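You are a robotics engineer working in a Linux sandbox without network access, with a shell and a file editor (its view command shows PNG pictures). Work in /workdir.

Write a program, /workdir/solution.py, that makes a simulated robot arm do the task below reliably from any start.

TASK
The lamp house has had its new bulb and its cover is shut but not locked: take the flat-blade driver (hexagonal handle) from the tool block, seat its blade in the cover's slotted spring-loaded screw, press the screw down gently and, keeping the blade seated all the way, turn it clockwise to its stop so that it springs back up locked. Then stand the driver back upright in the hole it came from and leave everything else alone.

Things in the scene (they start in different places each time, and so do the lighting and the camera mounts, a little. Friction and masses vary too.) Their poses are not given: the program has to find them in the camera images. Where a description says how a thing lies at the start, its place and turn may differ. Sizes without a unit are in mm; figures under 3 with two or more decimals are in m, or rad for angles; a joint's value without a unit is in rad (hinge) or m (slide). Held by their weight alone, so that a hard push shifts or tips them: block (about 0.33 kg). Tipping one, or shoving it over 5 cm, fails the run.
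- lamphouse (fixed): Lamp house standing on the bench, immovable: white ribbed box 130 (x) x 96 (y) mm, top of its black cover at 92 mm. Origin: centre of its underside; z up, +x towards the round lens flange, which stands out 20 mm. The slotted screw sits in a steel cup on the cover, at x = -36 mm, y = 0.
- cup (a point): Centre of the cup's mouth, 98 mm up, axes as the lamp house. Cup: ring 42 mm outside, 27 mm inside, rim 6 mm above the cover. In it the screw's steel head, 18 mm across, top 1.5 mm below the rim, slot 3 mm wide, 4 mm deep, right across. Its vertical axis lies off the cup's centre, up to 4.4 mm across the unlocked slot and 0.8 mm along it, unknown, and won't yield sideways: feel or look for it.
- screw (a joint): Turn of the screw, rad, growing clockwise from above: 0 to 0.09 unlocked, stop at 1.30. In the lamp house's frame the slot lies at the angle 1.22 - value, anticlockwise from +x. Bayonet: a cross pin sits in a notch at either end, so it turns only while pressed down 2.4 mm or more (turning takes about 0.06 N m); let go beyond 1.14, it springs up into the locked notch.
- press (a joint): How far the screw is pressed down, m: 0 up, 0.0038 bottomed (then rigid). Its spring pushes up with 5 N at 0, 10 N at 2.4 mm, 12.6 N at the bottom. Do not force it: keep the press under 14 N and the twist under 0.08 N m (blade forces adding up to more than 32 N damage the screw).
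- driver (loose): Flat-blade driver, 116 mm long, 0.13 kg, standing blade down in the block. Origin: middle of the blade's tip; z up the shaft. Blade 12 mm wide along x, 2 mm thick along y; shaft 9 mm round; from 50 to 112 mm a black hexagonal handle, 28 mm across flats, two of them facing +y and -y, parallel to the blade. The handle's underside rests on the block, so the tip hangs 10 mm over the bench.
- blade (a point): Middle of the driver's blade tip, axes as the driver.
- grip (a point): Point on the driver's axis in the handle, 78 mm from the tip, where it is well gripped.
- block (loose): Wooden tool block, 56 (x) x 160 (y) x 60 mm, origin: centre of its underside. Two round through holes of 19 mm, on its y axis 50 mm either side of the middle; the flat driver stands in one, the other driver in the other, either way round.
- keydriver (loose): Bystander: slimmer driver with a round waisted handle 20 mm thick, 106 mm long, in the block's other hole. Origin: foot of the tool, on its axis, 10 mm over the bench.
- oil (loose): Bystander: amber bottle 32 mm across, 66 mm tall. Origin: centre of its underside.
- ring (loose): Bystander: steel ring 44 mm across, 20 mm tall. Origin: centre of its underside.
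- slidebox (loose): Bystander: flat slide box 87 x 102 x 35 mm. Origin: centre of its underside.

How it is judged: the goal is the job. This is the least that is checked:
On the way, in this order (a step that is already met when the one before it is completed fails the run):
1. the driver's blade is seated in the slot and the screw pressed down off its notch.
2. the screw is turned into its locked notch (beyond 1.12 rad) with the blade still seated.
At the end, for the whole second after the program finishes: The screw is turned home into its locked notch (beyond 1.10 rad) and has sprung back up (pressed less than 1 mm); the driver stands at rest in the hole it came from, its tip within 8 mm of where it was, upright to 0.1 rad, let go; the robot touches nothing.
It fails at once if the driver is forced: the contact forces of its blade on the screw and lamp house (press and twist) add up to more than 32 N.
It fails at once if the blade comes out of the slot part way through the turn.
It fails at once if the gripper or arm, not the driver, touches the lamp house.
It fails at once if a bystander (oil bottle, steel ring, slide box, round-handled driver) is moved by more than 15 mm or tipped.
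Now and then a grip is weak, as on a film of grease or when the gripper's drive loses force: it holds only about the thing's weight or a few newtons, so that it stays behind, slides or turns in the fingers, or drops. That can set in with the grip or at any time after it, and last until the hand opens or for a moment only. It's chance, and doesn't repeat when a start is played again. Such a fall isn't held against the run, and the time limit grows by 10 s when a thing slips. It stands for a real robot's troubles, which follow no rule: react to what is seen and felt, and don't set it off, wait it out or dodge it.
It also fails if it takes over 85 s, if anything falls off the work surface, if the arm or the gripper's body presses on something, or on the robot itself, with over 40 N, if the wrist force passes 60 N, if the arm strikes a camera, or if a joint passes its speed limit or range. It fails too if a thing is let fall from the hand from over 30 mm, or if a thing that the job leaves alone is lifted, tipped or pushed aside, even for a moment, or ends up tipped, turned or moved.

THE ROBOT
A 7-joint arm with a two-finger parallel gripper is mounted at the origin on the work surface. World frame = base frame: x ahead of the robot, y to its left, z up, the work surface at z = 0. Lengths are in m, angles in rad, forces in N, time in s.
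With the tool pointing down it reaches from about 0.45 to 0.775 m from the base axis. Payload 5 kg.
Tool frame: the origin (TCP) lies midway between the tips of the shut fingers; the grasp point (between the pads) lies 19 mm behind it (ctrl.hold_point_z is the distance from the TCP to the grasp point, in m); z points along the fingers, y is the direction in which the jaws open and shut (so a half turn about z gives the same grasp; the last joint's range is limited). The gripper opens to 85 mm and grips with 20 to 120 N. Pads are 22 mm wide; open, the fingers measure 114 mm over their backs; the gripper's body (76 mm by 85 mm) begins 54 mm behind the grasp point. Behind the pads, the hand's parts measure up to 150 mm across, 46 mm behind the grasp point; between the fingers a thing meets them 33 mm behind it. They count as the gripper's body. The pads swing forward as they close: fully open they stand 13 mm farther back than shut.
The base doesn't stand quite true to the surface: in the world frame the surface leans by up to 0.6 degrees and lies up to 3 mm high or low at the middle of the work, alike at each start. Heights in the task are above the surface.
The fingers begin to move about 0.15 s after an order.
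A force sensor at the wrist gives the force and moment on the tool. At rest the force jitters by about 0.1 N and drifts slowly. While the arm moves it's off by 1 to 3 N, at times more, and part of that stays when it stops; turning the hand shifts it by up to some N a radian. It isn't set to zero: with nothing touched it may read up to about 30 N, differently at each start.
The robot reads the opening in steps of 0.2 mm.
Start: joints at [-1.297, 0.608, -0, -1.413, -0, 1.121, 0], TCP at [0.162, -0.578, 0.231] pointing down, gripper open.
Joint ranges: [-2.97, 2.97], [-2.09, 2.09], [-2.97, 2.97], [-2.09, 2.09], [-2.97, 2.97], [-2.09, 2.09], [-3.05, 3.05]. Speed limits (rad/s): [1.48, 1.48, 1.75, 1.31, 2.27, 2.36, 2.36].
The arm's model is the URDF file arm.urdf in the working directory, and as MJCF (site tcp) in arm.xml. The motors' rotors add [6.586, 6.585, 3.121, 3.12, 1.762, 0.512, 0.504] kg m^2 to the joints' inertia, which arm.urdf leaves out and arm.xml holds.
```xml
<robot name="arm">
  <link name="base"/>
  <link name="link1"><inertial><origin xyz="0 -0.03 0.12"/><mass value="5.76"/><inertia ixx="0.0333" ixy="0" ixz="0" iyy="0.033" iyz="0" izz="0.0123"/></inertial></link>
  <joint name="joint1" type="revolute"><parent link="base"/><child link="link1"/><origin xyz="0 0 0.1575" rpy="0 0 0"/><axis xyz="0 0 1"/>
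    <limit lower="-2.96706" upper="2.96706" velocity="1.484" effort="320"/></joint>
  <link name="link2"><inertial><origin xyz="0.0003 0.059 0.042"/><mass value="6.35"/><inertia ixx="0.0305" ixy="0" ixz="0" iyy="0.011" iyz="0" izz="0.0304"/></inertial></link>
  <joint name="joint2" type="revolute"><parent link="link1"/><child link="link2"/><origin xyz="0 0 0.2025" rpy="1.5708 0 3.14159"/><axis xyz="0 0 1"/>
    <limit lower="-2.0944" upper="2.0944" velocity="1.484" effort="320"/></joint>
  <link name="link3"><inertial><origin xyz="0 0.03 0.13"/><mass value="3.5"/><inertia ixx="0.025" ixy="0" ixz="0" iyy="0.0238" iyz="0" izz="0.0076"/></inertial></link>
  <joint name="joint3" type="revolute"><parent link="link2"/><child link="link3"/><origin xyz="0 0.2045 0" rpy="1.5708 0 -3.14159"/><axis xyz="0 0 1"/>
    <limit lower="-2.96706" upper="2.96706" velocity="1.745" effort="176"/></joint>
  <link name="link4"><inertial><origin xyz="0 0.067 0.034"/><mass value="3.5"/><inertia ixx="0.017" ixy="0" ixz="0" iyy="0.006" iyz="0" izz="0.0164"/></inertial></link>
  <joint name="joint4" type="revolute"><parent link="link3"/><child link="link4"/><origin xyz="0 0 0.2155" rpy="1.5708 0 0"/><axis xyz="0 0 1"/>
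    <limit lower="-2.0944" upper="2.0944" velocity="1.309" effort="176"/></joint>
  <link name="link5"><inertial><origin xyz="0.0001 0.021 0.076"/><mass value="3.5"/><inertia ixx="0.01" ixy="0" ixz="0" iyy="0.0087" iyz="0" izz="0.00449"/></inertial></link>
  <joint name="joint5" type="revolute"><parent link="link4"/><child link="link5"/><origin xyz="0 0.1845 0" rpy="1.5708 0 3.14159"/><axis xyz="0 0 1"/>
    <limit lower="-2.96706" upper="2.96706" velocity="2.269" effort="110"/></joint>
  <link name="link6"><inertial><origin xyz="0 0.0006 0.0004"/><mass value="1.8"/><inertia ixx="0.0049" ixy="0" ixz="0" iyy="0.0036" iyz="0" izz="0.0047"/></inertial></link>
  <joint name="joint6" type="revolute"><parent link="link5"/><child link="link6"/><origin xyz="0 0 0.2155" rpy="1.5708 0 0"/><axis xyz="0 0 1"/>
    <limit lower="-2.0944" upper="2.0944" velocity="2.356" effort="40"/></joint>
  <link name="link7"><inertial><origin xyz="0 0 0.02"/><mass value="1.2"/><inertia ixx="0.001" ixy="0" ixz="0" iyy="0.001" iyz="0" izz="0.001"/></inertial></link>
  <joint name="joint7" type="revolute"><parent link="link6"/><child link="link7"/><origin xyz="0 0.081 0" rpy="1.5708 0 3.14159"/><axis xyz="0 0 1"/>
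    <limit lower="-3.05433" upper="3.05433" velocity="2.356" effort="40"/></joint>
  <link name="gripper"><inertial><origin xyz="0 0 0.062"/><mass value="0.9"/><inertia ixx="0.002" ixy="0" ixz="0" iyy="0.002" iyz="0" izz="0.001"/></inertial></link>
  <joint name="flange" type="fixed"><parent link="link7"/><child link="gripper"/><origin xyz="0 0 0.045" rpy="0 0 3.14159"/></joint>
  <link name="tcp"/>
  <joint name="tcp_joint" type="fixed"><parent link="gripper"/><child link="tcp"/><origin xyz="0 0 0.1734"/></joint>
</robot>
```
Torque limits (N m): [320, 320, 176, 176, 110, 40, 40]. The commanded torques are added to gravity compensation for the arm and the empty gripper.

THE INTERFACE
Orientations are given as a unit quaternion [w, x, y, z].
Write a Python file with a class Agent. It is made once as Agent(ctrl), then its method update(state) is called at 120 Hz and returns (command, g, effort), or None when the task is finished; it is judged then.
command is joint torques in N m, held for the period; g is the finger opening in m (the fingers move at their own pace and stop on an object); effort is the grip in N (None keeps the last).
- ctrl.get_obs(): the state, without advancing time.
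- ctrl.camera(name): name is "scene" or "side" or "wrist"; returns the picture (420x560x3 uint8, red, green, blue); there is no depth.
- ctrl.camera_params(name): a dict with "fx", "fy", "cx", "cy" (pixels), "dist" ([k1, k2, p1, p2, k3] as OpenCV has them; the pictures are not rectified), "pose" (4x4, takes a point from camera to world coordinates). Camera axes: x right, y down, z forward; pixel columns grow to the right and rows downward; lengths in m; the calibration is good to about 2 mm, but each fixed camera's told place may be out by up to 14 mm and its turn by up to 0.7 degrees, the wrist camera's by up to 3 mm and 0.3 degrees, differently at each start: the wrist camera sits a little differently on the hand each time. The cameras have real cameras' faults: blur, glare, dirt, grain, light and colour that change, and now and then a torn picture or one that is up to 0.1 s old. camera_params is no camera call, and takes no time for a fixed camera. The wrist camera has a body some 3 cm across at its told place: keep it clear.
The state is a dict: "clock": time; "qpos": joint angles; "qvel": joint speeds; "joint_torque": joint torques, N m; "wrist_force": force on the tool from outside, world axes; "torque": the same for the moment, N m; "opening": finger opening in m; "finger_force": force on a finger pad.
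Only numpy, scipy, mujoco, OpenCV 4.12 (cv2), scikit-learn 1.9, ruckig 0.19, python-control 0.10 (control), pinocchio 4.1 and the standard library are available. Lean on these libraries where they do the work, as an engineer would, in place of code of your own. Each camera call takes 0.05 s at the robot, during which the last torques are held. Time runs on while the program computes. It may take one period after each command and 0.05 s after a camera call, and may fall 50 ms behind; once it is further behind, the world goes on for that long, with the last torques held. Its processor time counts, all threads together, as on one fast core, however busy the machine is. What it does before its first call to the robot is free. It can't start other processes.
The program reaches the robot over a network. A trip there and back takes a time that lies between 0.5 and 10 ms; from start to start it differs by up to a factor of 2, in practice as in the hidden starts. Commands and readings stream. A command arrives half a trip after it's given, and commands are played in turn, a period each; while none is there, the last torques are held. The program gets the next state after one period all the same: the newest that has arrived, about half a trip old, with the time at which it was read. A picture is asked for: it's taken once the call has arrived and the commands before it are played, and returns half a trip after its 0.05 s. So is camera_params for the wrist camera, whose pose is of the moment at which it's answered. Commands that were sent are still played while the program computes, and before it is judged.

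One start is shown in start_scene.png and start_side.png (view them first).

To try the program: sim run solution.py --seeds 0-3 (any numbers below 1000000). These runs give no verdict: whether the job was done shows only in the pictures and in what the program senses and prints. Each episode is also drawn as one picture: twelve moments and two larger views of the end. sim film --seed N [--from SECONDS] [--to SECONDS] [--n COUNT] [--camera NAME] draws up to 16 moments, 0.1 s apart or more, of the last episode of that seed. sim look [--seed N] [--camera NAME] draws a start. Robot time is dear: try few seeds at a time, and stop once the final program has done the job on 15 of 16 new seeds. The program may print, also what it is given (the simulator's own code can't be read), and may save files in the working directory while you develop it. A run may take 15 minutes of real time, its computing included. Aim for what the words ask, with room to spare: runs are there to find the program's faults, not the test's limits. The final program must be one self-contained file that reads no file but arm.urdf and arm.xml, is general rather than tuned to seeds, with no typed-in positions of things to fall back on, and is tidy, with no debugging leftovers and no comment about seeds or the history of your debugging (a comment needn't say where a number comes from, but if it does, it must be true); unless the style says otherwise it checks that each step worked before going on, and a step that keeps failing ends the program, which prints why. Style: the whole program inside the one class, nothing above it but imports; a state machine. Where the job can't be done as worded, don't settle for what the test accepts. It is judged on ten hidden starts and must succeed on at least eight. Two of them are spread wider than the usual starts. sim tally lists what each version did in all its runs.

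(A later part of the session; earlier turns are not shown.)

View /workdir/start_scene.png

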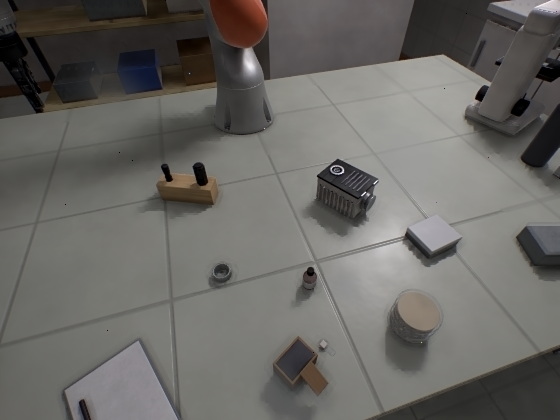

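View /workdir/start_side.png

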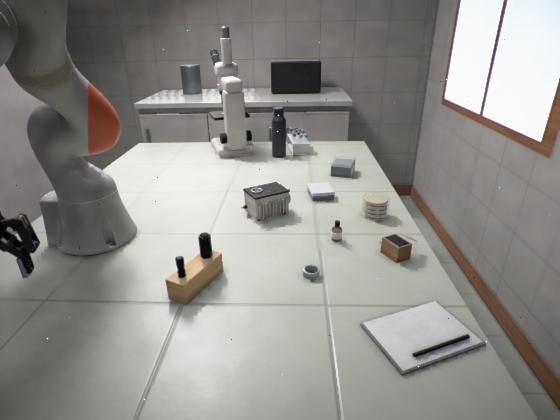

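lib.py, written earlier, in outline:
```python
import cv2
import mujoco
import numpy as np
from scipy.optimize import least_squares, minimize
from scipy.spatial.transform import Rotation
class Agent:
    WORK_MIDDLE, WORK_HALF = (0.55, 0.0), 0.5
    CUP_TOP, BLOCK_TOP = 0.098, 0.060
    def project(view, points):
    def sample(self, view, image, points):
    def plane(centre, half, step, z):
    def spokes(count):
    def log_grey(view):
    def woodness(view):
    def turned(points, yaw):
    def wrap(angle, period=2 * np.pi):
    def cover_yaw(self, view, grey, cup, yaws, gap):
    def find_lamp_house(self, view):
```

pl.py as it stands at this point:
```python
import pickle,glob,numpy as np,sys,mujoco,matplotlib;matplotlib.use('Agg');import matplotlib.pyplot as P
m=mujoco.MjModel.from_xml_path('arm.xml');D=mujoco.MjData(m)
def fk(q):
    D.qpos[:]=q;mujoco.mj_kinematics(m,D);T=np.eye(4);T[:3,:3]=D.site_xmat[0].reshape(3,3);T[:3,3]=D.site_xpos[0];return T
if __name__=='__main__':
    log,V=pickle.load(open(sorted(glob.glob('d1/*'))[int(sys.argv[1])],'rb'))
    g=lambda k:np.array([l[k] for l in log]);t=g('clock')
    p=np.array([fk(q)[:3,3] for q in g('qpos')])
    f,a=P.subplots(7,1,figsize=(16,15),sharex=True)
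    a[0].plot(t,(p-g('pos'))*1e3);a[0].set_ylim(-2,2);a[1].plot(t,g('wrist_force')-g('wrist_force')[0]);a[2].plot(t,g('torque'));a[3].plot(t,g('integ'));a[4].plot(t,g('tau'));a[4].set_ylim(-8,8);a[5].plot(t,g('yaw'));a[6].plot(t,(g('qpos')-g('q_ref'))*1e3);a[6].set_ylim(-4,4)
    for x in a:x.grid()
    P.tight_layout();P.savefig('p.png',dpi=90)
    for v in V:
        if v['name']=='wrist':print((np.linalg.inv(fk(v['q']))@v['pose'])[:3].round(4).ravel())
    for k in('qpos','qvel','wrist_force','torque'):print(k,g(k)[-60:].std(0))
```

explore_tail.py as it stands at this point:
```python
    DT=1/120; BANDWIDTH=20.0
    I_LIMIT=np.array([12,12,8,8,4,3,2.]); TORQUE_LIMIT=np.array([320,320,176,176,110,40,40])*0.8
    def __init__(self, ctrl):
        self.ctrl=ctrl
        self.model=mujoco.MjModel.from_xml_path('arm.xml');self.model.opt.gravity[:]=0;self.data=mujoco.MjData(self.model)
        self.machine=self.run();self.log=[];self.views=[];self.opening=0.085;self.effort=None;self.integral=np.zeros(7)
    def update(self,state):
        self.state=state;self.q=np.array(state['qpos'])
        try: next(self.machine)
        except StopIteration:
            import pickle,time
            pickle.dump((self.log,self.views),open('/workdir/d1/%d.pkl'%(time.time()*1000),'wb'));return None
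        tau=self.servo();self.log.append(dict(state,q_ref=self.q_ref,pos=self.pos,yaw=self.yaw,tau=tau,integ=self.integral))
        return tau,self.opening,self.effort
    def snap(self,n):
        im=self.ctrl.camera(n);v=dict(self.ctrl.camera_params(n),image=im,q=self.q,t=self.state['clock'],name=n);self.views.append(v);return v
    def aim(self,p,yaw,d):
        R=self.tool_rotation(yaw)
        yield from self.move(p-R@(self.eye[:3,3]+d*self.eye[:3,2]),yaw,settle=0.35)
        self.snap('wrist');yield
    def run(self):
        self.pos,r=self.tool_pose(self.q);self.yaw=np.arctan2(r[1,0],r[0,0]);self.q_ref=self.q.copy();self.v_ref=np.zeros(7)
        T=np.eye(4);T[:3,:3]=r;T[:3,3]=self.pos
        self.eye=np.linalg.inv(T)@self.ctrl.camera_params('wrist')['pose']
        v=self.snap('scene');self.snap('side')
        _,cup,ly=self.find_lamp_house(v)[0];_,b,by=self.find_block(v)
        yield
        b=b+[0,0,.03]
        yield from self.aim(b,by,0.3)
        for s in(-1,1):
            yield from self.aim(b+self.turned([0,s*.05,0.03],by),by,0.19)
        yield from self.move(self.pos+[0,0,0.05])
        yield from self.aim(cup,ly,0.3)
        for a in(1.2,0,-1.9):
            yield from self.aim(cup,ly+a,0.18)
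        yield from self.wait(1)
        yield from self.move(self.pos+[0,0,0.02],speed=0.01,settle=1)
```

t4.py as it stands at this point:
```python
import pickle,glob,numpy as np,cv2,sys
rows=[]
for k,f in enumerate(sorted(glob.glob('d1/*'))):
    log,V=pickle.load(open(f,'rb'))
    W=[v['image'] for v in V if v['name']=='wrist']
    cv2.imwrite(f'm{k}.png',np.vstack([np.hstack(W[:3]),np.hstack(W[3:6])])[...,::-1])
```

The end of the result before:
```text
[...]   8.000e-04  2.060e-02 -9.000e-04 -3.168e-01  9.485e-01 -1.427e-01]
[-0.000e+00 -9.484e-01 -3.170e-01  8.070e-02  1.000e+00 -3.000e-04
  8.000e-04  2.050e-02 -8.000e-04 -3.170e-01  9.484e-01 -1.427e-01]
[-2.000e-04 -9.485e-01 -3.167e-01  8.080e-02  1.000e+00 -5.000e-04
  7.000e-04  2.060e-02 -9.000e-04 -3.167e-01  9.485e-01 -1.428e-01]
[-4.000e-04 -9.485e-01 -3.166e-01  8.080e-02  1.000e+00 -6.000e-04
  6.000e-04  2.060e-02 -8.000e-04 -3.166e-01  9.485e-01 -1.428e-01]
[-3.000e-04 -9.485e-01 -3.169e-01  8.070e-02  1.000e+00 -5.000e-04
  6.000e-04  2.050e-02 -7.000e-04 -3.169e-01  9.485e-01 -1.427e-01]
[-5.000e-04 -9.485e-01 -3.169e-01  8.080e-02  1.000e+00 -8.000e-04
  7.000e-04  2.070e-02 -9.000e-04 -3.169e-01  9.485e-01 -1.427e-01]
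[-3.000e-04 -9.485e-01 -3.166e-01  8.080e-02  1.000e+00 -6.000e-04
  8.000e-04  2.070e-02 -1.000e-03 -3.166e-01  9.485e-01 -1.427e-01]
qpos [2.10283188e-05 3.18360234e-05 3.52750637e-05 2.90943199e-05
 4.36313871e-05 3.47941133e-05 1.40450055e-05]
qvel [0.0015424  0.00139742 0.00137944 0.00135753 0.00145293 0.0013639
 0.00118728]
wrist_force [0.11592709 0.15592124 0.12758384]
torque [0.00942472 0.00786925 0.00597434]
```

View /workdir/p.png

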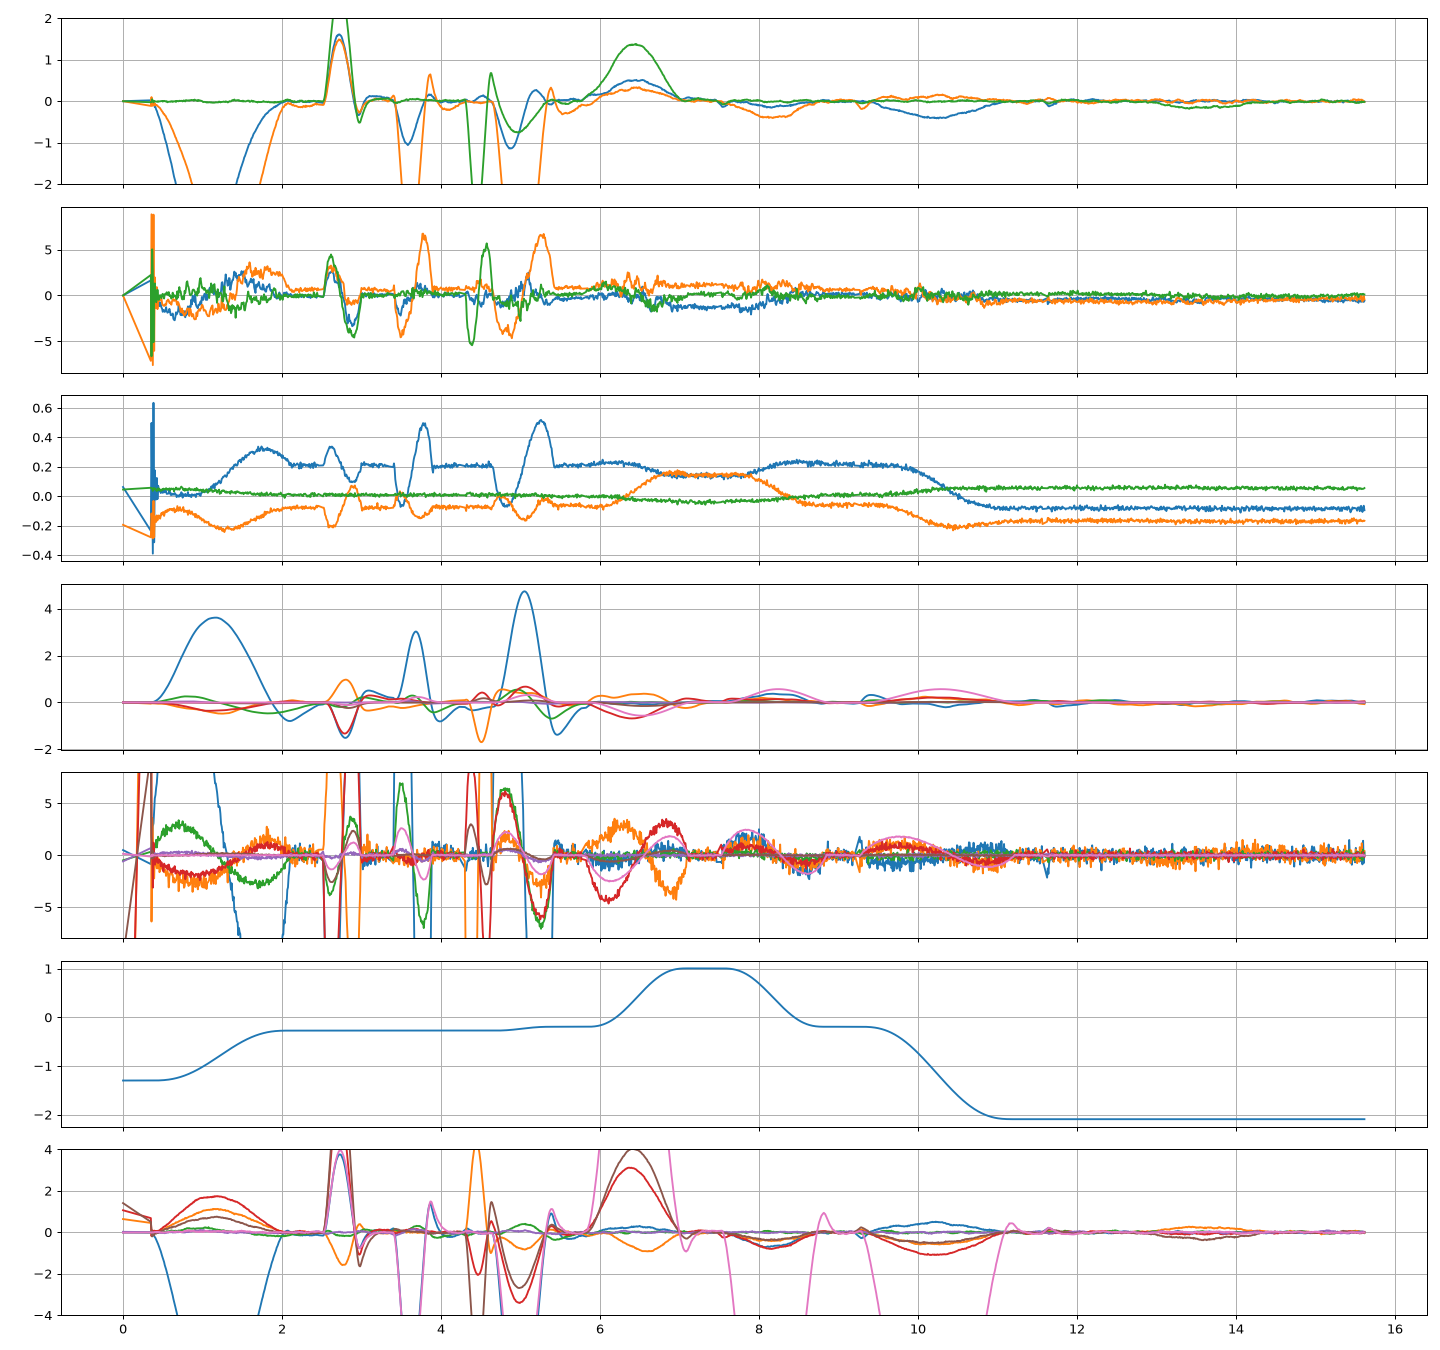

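```bash
cd /workdir; cat > parts/50_close.py <<'E'
    # ------------------------------------------------------------------ measuring things from close by
    # An outline is (points, directions towards the brighter side), level, in the thing's own frame.

    @staticmethod
    def polygon_outline(normals, distances, half_lengths):
        """Outline of a dark polygon, given for each side by its normal, distance and half length."""
        points = [n * d + np.outer(np.linspace(-0.8, 0.8, 12) * h, [-n[1], n[0], 0])
                  for n, d, h in zip(normals, distances, half_lengths)]
        return np.vstack(points), np.repeat(normals, 12, axis=0)

    def handle_outline(self):
        return self.polygon_outline(self.turned(self.spokes(6), np.pi / 2), [0.014] * 6, [0.0081] * 6)

    def cover_outline(self):
        return self.polygon_outline(self.spokes(4), [0.065, 0.048] * 2, [0.048, 0.065] * 2)

    def cup_outline(self):
        spokes = self.spokes(32)
        return np.vstack([spokes * 0.0135, spokes * 0.021]), np.vstack([spokes, -spokes])

    def screw_outline(self):
        spokes = self.spokes(36)
        spokes = spokes[abs(spokes[:, 1]) > 0.3]
        slot, across = self.polygon_outline(self.spokes(4)[1::2], [0.0015] * 2, [0.009] * 2)
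        return np.vstack([spokes * 0.009, slot]), np.vstack([-spokes, across])

    def match_outline(self, view, image, outline, centre, half, step, yaws):
        """Score, place and yaw with the most contrast across an outline, within half of centre."""
        points, bright = outline
        margin = int(np.linalg.norm(points, axis=1).max() / step) + 4
        grid = self.plane(centre, half + margin * step, step, centre[2])
        patch = cv2.GaussianBlur(self.sample(view, image, grid), (0, 0), 1.0)
        slope_x, slope_y = np.gradient(patch)
        size, best = len(grid) - 2 * margin, (-np.inf,)
        for yaw in yaws:
            score = np.zeros((size, size), np.float32)
            cells = np.rint(self.turned(points, yaw) / step).astype(int) + margin
            for (i, j, _), (x, y, _) in zip(cells, self.turned(bright, yaw).astype(np.float32)):
                window = np.s_[i:i + size, j:j + size]
                score += np.clip(x * slope_x[window] + y * slope_y[window], -0.08, 0.08)
            i, j = np.unravel_index(score.argmax(), score.shape)
            best = max(best, (float(score[i, j]) / (0.08 * len(points)), grid[i + margin, j + margin], yaw),
                       key=lambda b: b[0])
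        return best

    def fit_outline(self, view, image, outline, centre, yaw, reaches):
        """Snap an outline to the picture's edges: the share of it that fits, its place and yaw."""
        points, bright = outline

        def placed(p):
            return self.turned(points, p[2]) * p[3] + [p[0], p[1], centre[2]]

        p = np.array([centre[0], centre[1], yaw, 1.0])
        pixel = np.linalg.norm(centre - view["pose"][:3, 3]) / view["fx"]
        for reach in reaches:
            offsets, normals = np.arange(-reach, reach, pixel / 4), self.turned(bright, p[2])
            profiles = self.sample(view, image, placed(p)[:, None] + offsets[:, None] * normals[:, None])
            slope = np.gradient(cv2.GaussianBlur(profiles, (15, 1), 3), axis=1)
            edges = placed(p) + offsets[slope.argmax(1), None] * normals
            weight = np.clip(slope.max(1) / max(np.median(slope.max(1)), 1e-6), 0, 1)

            def misses(x):
                return ((placed(x) - edges) * normals).sum(1) / pixel

            p = least_squares(lambda x: np.r_[misses(x) * weight, (x[3] - 1) * 20, x[2] - yaw], p, loss="cauchy",
                              f_scale=max(0.7, 0.15 * reach / pixel), x_scale=[pixel, pixel, 0.02, 0.02],
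                              max_nfev=12).x
        return float(np.mean((abs(misses(p)) < 1.5) & (weight > 0.2))), np.r_[p[:2], centre[2]], p[2]

    def see_lamp_house(self, view, near):
        """Quality, cup centre and yaw of the lamp house in a wrist view."""
        grey = self.log_grey(view)
        score, cup, _ = self.match_outline(view, grey, self.cup_outline(), near, 0.05, 0.001, [0.0])
        _, yaw = self.cover_yaw(view, grey, cup, np.arange(-np.pi, np.pi, 0.03), 0.005)
        middle = cup + self.turned([0.036, 0, -0.006], yaw)
        share, _, yaw = self.fit_outline(view, grey, self.cover_outline(), middle, yaw, (0.008, 0.004, 0.002))
        return min(score, share), cup, yaw

    def see_screw(self, view, near, half, slots):
        """Quality, centre of the screw's head and heading of its slot, which is near one of slots."""
        grey, outline = self.log_grey(view), self.screw_outline()
        _, centre, slot = self.match_outline(view, grey, outline, near, half, 0.0004, slots)
        return self.fit_outline(view, np.exp(grey), outline, centre, slot, (0.0013, 0.001))

    def see_handle(self, view, near, half):
        """Quality, centre of the hexagon's top and yaw (up to sixth turns) of the driver."""
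        rgb = np.log(view["image"].astype(np.float32) + 8)
        image, outline = 1.5 * rgb[..., 0] - 0.5 * rgb[..., 2], self.handle_outline()
        score, centre, yaw = self.match_outline(view, image, outline, near, half, 0.001, np.arange(8) * np.pi / 24)
        share, centre, yaw = self.fit_outline(view, image, outline, centre, yaw, (0.0025, 0.0015))
        return score * share, centre, yaw

E
cat parts/*.py > lib.py
cat > t5.py <<'E'
from lib import *
import pickle,glob,time
np.set_printoptions(precision=4,suppress=True)
A=Agent.__new__(Agent);ims=[]
def draw(v,ol,c,y,half):
    g=A.plane(c,half,half/140,c[2]);im=A.sample(v,v['image'],g).copy()
    for p in A.turned(ol[0],y): cv2.circle(im,(int(round(140+p[1]/half*140)),int(round(140+p[0]/half*140))),1,(255,0,0),-1)
    return im
for f in sorted(glob.glob('d1/*')):
    log,V=pickle.load(open(f,'rb'));row=[]
    _,cup,ly=A.find_lamp_house(V[0])[0];_,b,by=A.find_block(V[0]);W=V[2:]
    H=[]
    for s in(-1,1):
        t=time.process_time();H.append(A.see_handle(W[0],b+A.turned([0,s*.05,.062],by),0.03));print('h',H[-1],time.process_time()-t)
    k=int(H[1][0]>H[0][0]);h=A.see_handle(W[1+k],H[k][1],0.01);print(h);row+=[draw(W[0],A.handle_outline(),*H[k][1:],.03),draw(W[1+k],A.handle_outline(),*h[1:],.03)]
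    t=time.process_time();q,cup,ly=A.see_lamp_house(W[3],cup);print('lamp',q,cup,ly,time.process_time()-t)
    for v in W[3:]:
        t=time.process_time();r=A.see_screw(v,cup-[0,0,.0015],0.011,ly+1.175+np.array([-.05,.05]));print('  s',r,ly+1.22-r[2],time.process_time()-t)
        row.append(draw(v,A.screw_outline(),*r[1:],.02))
    ims.append(np.hstack(row))
cv2.imwrite('m.png',np.vstack(ims)[...,::-1])
E
python t5.py
```

View /workdir/m.png

```text
h (0.36274059963079147, array([ 0.5019, -0.2191,  0.122 ]), np.float64(0.36704653580376306)) 0.01650974000000005
h (0.999999460246828, array([ 0.5185, -0.1259,  0.122 ]), np.float64(0.2701276034614212)) 0.012573859000000187
(0.999999460246828, array([ 0.5184, -0.1258,  0.122 ]), np.float64(0.2641327626204482))
lamp 0.9791666666666666 [0.508 0.142 0.098] -0.21203934792161538 0.015258430000000045
  s (1.0, array([0.5099, 0.1402, 0.0965]), np.float64(0.9564732751743045)) 0.05148737690408012 0.009908899999999887
  s (1.0, array([0.5124, 0.1367, 0.0965]), np.float64(0.9446432480700894)) 0.06331740400829522 0.010128070000000156
  s (1.0, array([0.5099, 0.1401, 0.0965]), np.float64(0.9421096145824153)) 0.06585103749596932 0.010352189999999872
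  s (0.9814814814814815, array([0.515 , 0.1442, 0.0965]), np.float64(0.946227550313252)) 0.06173310176513258 0.010106200000000065
h (0.24999517453029566, array([ 0.5798, -0.0957,  0.122 ]), np.float64(0.43836615357177533)) 0.015055559999999968
h (0.9583328160698769, array([ 0.5137, -0.0301,  0.122 ]), np.float64(-0.01079978440240064)) 0.012748629999999928
(0.8333328835390234, array([ 0.5144, -0.0305,  0.122 ]), np.float64(-0.0023827350266897853))
lamp 0.75 [0.545 0.142 0.098] -0.2830891513070751 0.014969769999999993
  s (1.0, array([0.5446, 0.1435, 0.0965]), np.float64(0.919749975935659)) 0.017160872757265855 0.009564689999999931
  s (0.8518518518518519, array([0.547 , 0.1392, 0.0965]), np.float64(0.9553202196723747)) -0.018409370979449835 0.011799340000000047
  s (0.9444444444444444, array([0.5447, 0.143 , 0.0965]), np.float64(0.9465603725566)) -0.009649523863675125 0.011226139999999996
  s (0.9814814814814815, array([0.5498, 0.1465, 0.0965]), np.float64(0.9196893275523623)) 0.017221521140562523 0.011313699999999871
h (0.999999460246828, array([ 0.5924, -0.3661,  0.122 ]), np.float64(-0.08802177871569242)) 0.013537710000000036
h (0.4149688534254645, array([ 0.6192, -0.2757,  0.122 ]), np.float64(0.8679897292749452)) 0.015082269999999731
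(0.999999460246828, array([ 0.5924, -0.366 ,  0.122 ]), np.float64(-0.09122602617528726))
lamp 0.8333333333333334 [0.538 0.191 0.098] 0.64950686243551 0.016931800000000052
  s (1.0, array([0.5344, 0.1904, 0.0965]), np.float64(1.853576453675864)) 0.01593040875964591 0.009600719999999896
  s (0.9629629629629629, array([0.537 , 0.1872, 0.0965]), np.float64(1.8589635494267915)) 0.010543313008718469 0.010046120000000158
  s (1.0, array([0.5344, 0.1905, 0.0965]), np.float64(1.8609284290038879)) 0.008578433431622123 0.01052566999999982
  s (0.9814814814814815, array([0.5393, 0.1943, 0.0965]), np.float64(1.873920032784531)) -0.0044131703490208896 0.010712900000000136
```

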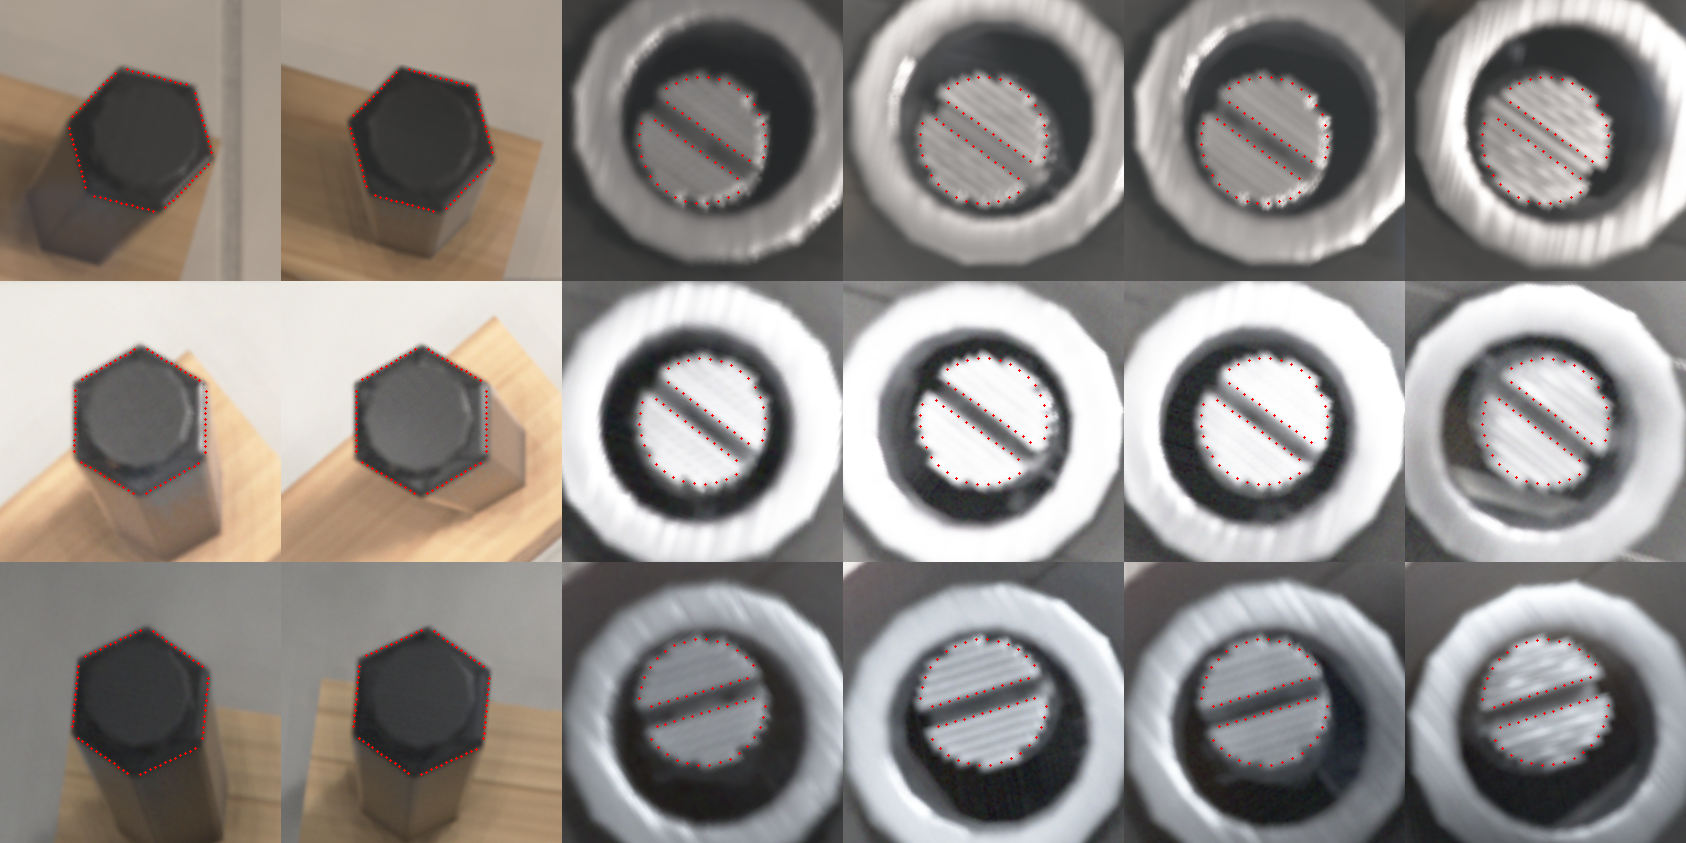

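```bash
cd /workdir; cat > parts/55_calib.py <<'E'
    def hand_matrix(self):
        pose = np.eye(4)
        pose[:3, 3], pose[:3, :3] = self.tool_pose(self.q)
        return pose

    def wrist_view(self, hand, correction, image=None):
        """The wrist camera's view at a hand pose; correction is its shift, turn and zoom."""
        offset, zoom = np.eye(4), 1 + correction[6]
        offset[:3, 3], offset[:3, :3] = correction[:3], cv2.Rodrigues(correction[3:6])[0]
        return dict(self.lens, fx=self.lens["fx"] * zoom, fy=self.lens["fy"] * zoom,
                    pose=hand @ self.mount @ offset, hand=hand, image=image)

    def sight(self, name, view, point):
        """Note where in a wrist view a named point was seen."""
        self.sightings.append((name, view["hand"], self.project(view, point)))
        self.points.setdefault(name, point)

    def adjust(self):
        """Bundle adjustment of the sighted points and the wrist camera; returns the median miss in pixels."""
        names = list(self.points)
        heights = np.array([self.HEIGHTS[name] for name in names])

        def misses(x):
            points = dict(zip(names, x[7:].reshape(-1, 3)))
            return np.array([self.project(self.wrist_view(hand, x[:7]), points[name]) - pixel
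                             for name, hand, pixel in self.sightings])

        def cost(x):
            return np.r_[misses(x).ravel() / 0.4, x[:7] / self.CAMERA_DOUBT, (x[9::3] - heights) / 0.004]

        x = np.r_[self.correction, np.ravel(list(self.points.values()))]
        x = least_squares(cost, x, loss="soft_l1", f_scale=2.0, x_scale=0.002, max_nfev=15).x
        self.correction, self.points = x[:7], dict(zip(names, x[7:].reshape(-1, 3)))
        return np.linalg.norm(misses(x), axis=1)

E
python - <<'E'
s=open('explore_tail.py').read()
s=s[:s.index("    def update")]+'''
    HEIGHTS={'screw':0.0965,'handle':0.122};CAMERA_DOUBT=np.array([.002,.002,.002,.008,.008,.004,.01])
    quiet=False
    def update(self,state):
        self.state=state;self.q=np.array(state['qpos'])
        try: next(self.machine)
        except StopIteration:
            import pickle,time
            pickle.dump((self.log,self.views),open('/workdir/d2/%d.pkl'%(time.time()*1000),'wb'));return None
        tau=self.servo()
        if self.quiet: tau=self.integral.copy();self.quiet=False
        self.log.append(dict(state,q_ref=self.q_ref,pos=self.pos,yaw=self.yaw,tau=tau,integ=self.integral))
        return tau,self.opening,self.effort
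    def snap(self,tag=''):
        self.quiet=True;yield
        v=self.wrist_view(self.hand_matrix(),self.correction,self.ctrl.camera('wrist'));v.update(tag=tag,q=self.q,t=self.state['clock']);self.views.append(v);return v
    def aim(self,p,yaw,at):
        yield from self.move(p-self.tool_rotation(yaw)@at,yaw,settle=0.3)
        return (yield from self.snap())
    def run(self):
        np.set_printoptions(precision=4,suppress=True)
        self.pos,r=self.tool_pose(self.q);self.yaw=np.arctan2(r[1,0],r[0,0]);self.q_ref=self.solve_ik(self.q,self.pos,self.tool_rotation(self.yaw),4);self.v_ref=np.zeros(7)
        self.lens=self.ctrl.camera_params('wrist');self.mount=np.linalg.inv(self.hand_matrix())@self.lens['pose']
        self.correction=np.zeros(7);self.sightings=[];self.points={}
        v=dict(self.ctrl.camera_params('scene'),image=self.ctrl.camera('scene'))
        _,cup,ly=self.find_lamp_house(v)[0];_,b,by=self.find_block(v)
        yield
        v=yield from self.aim(cup,ly,[-.02,.02,.14])
        q,cup,ly=self.see_lamp_house(v,cup);s=ly+1.175
        q,p,s=self.see_screw(v,cup-[0,0,.0015],.007,[s]);self.sight('screw',v,p)
        for y,at in((s,[.055,.02,.04]),(s,[0,.02,.05]),(s-np.pi,[0,.02,.05]),(s-np.pi,[.055,.02,.04])):
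            v=yield from self.aim(p,y,at)
            r=self.see_screw(v,p,.012,[s]);self.sight('screw',v,r[1]);print(r,ly+1.22-r[2])
        print(self.adjust(),self.correction,self.points)
        yield from self.move(self.pos+[0,0,.07])
        v=yield from self.aim(b,by,[.0,.02,.19])
        q,h,hy=max((self.see_handle(v,b+self.turned([0,k*.05,.062],by),.03) for k in(-1,1)),key=lambda r:r[0]);self.sight('handle',v,h)
        g=by+np.pi/2*0+self.wrap(hy-by,np.pi/3)
        for at in([.06,.02,.05],[0,.02,.05]):
            v=yield from self.aim(h,g,at);r=self.see_handle(v,h,.008);self.sight('handle',v,r[1]);print(r)
        print(self.adjust(),self.correction,self.points)
        g+=self.wrap(r[2]-g,np.pi/3);h=self.points['handle'];self.opening=.05
        yield from self.move(h+[0,0,.02],g)
        grip=h-[0,0,.024+.0187]
        yield from self.move(grip,speed=.08,settle=.4)
        self.opening=0;self.effort=60
        yield from self.wait(1.0);yield from self.snap('held')
        yield from self.move(grip+[0,0,.09],speed=.1,settle=.4);yield from self.snap('held')
        yield from self.move(self.points['screw']+[0,0,.069+.05],settle=.4);yield from self.snap('held')
        yield from self.move(self.points['screw']+self.turned([0,.028,.069+.012],ly),settle=.4);yield from self.snap('held')
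        yield from self.move(self.points['screw']+[0,0,.069+.004],settle=.4);yield from self.snap('held')
        yield from self.move(self.pos+[0,0,.04])
        yield from self.move((self.pos+grip+[0,0,.1])/2,settle=.3);yield from self.snap('held')
        print(self.state['opening'],self.state['finger_force'])
'''
open('explore_tail.py','w').write(s)
E
mkdir -p d2; cat parts/*.py explore_tail.py > explore.py; sim run explore.py --seeds 3-5
cat > t4.py <<'E'
import pickle,glob,numpy as np,cv2,sys
rows=[]
for k,f in enumerate(sorted(glob.glob('d2/*'))):
    log,V=pickle.load(open(f,'rb'))
    W=[v['image'][150:,90:360] for v in V if v['tag']=='held']
    rows.append(np.hstack(W))
cv2.imwrite(f'm.png',np.vstack(rows)[...,::-1])
E
python t4.py; sed -i "s/d1/d2/; s/v\['name'\]=='wrist'/0/" pl.py; python pl.py 0
```

View /workdir/m.png

View /workdir/p.png

```text
seed 3: ran (24.51 s, 0.3 s of it while the program computed)
  peaks (forces smoothed over 0.04 s; joint_speed as a share of its limit): {'wrist_N': 7.36, 'joint_speed': 0.88}
  printed:
    (1.0, array([0.4924, 0.1166, 0.0965]), np.float64(1.4987896090000452)) 0.002548000986009713
    (1.0, array([0.4923, 0.1154, 0.0965]), np.float64(1.4899069075904021)) 0.011430702395652803
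    (1.0, array([0.4925, 0.1203, 0.0965]), np.float64(1.5001505895276295)) 0.0011870204584254473
    (1.0, array([0.4923, 0.119 , 0.0965]), np.float64(1.4871147652899912)) 0.014222844696063719
    [0.0344 0.0404 0.0403 0.1616 0.1279] [-0.0001 -0.0005  0.0006  0.0023 -0.0001 -0.0012  0.0029] {'screw': array([0.4923, 0.1178, 0.0995])}
    (0.999999460246828, array([ 0.5174, -0.2063,  0.122 ]), np.float64(-0.1134465266198947))
    (0.8472217649313404, array([ 0.5171, -0.2064,  0.122 ]), np.float64(-0.1172701158031156))
    [0.0553 0.0145 0.0457 0.2069 0.1606 0.0399 0.1247 0.1611] [-0.0002 -0.0006  0.0007  0.0021  0.0003 -0.0004  0.0039] {'screw': array([0.4923, 0.1178, 0.0993]), 'handle': array([ 0.5174, -0.2064,  0.1226])}
    0.027233999999999998 59.072816194966435
seed 4: ran (25.33 s, 0.26 s of it while the program computed)
  peaks (forces smoothed over 0.04 s; joint_speed as a share of its limit): {'wrist_N': 6.43, 'joint_speed': 0.91}
  printed:
    (1.0, array([0.581 , 0.167 , 0.0965]), np.float64(0.9622769054821675)) 0.041643141127556516
    (1.0, array([0.5808, 0.1665, 0.0965]), np.float64(0.9643865272304356)) 0.039533519379288395
    (1.0, array([0.5816, 0.1681, 0.0965]), np.float64(0.9627752160341233)) 0.0411448305756007
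    (0.9814814814814815, array([0.5814, 0.1676, 0.0965]), np.float64(0.9753480331554641)) 0.02857201345425986
    [0.0342 0.0329 0.0198 0.0374 0.0454] [ 0.0003  0.      0.0003  0.0019 -0.002   0.0005  0.0011] {'screw': array([0.5812, 0.1673, 0.0975])}
    (0.999999460246828, array([ 0.6306, -0.265 ,  0.122 ]), np.float64(-0.09061192493723733))
    (0.999999460246828, array([ 0.6314, -0.2652,  0.122 ]), np.float64(-0.09748726918686704))
    [0.1553 0.0611 0.0655 0.0205 0.0373 0.1564 0.0391 0.1587] [ 0.0002  0.0002  0.0001  0.0015 -0.0013  0.0015 -0.0019] {'screw': array([0.5812, 0.1673, 0.0984]), 'handle': array([ 0.6303, -0.265 ,  0.1201])}
    0.027233999999999998 60.425725942477584
seed 5: ran (24.55 s, 0.28 s of it while the program computed)
  peaks (forces smoothed over 0.04 s; joint_speed as a share of its limit): {'wrist_N': 6.16, 'joint_speed': 0.75}
  printed:
    (1.0, array([0.6175, 0.1841, 0.0965]), np.float64(1.2018428169962223)) 0.003380364068019226
    (1.0, array([0.6173, 0.1835, 0.0965]), np.float64(1.1966996365793792)) 0.008523544484862366
    (1.0, array([0.6149, 0.1835, 0.0965]), np.float64(1.2009765566122452)) 0.004246624451996306
    (1.0, array([0.6146, 0.1829, 0.0965]), np.float64(1.2122039021086684)) -0.006980721044426819
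    [0.0445 0.0606 0.095  0.0671 0.0598] [-0.0012  0.0009  0.0007 -0.0012  0.0001 -0.0002  0.0031] {'screw': array([0.6161, 0.1835, 0.098 ])}
    (0.999999460246828, array([ 0.5797, -0.2169,  0.122 ]), np.float64(0.009141736165946409))
    (0.9861105788545109, array([ 0.5799, -0.2172,  0.122 ]), np.float64(0.009130280823391713))
    [0.1804 0.0627 0.1272 0.07   0.0827 0.1649 0.071  0.0816] [-0.001   0.001   0.0007 -0.0013 -0.0008 -0.0006 -0.0003] {'screw': array([0.6161, 0.1835, 0.0986]), 'handle': array([ 0.5796, -0.2168,  0.1213])}
    0.027233999999999998 59.039631178602576
seed 3 drawn, picture: /workdir/pics/film_23_3.png
seed 4 drawn, picture: /workdir/pics/film_23_4.png
seed 5 drawn, picture: /workdir/pics/film_23_5.png
3 run
qpos [1.35106914e-02 1.01287052e-03 2.32865435e-04 4.88548249e-04
 6.97655623e-05 1.51148353e-03 1.37411451e-02]
qvel [0.214245   0.01617793 0.00237995 0.00796643 0.00138862 0.02397249
 0.21569084]
wrist_force [0.25113769 2.57121531 0.16166963]
torque [0.15633552 0.01395453 0.00640304]
```

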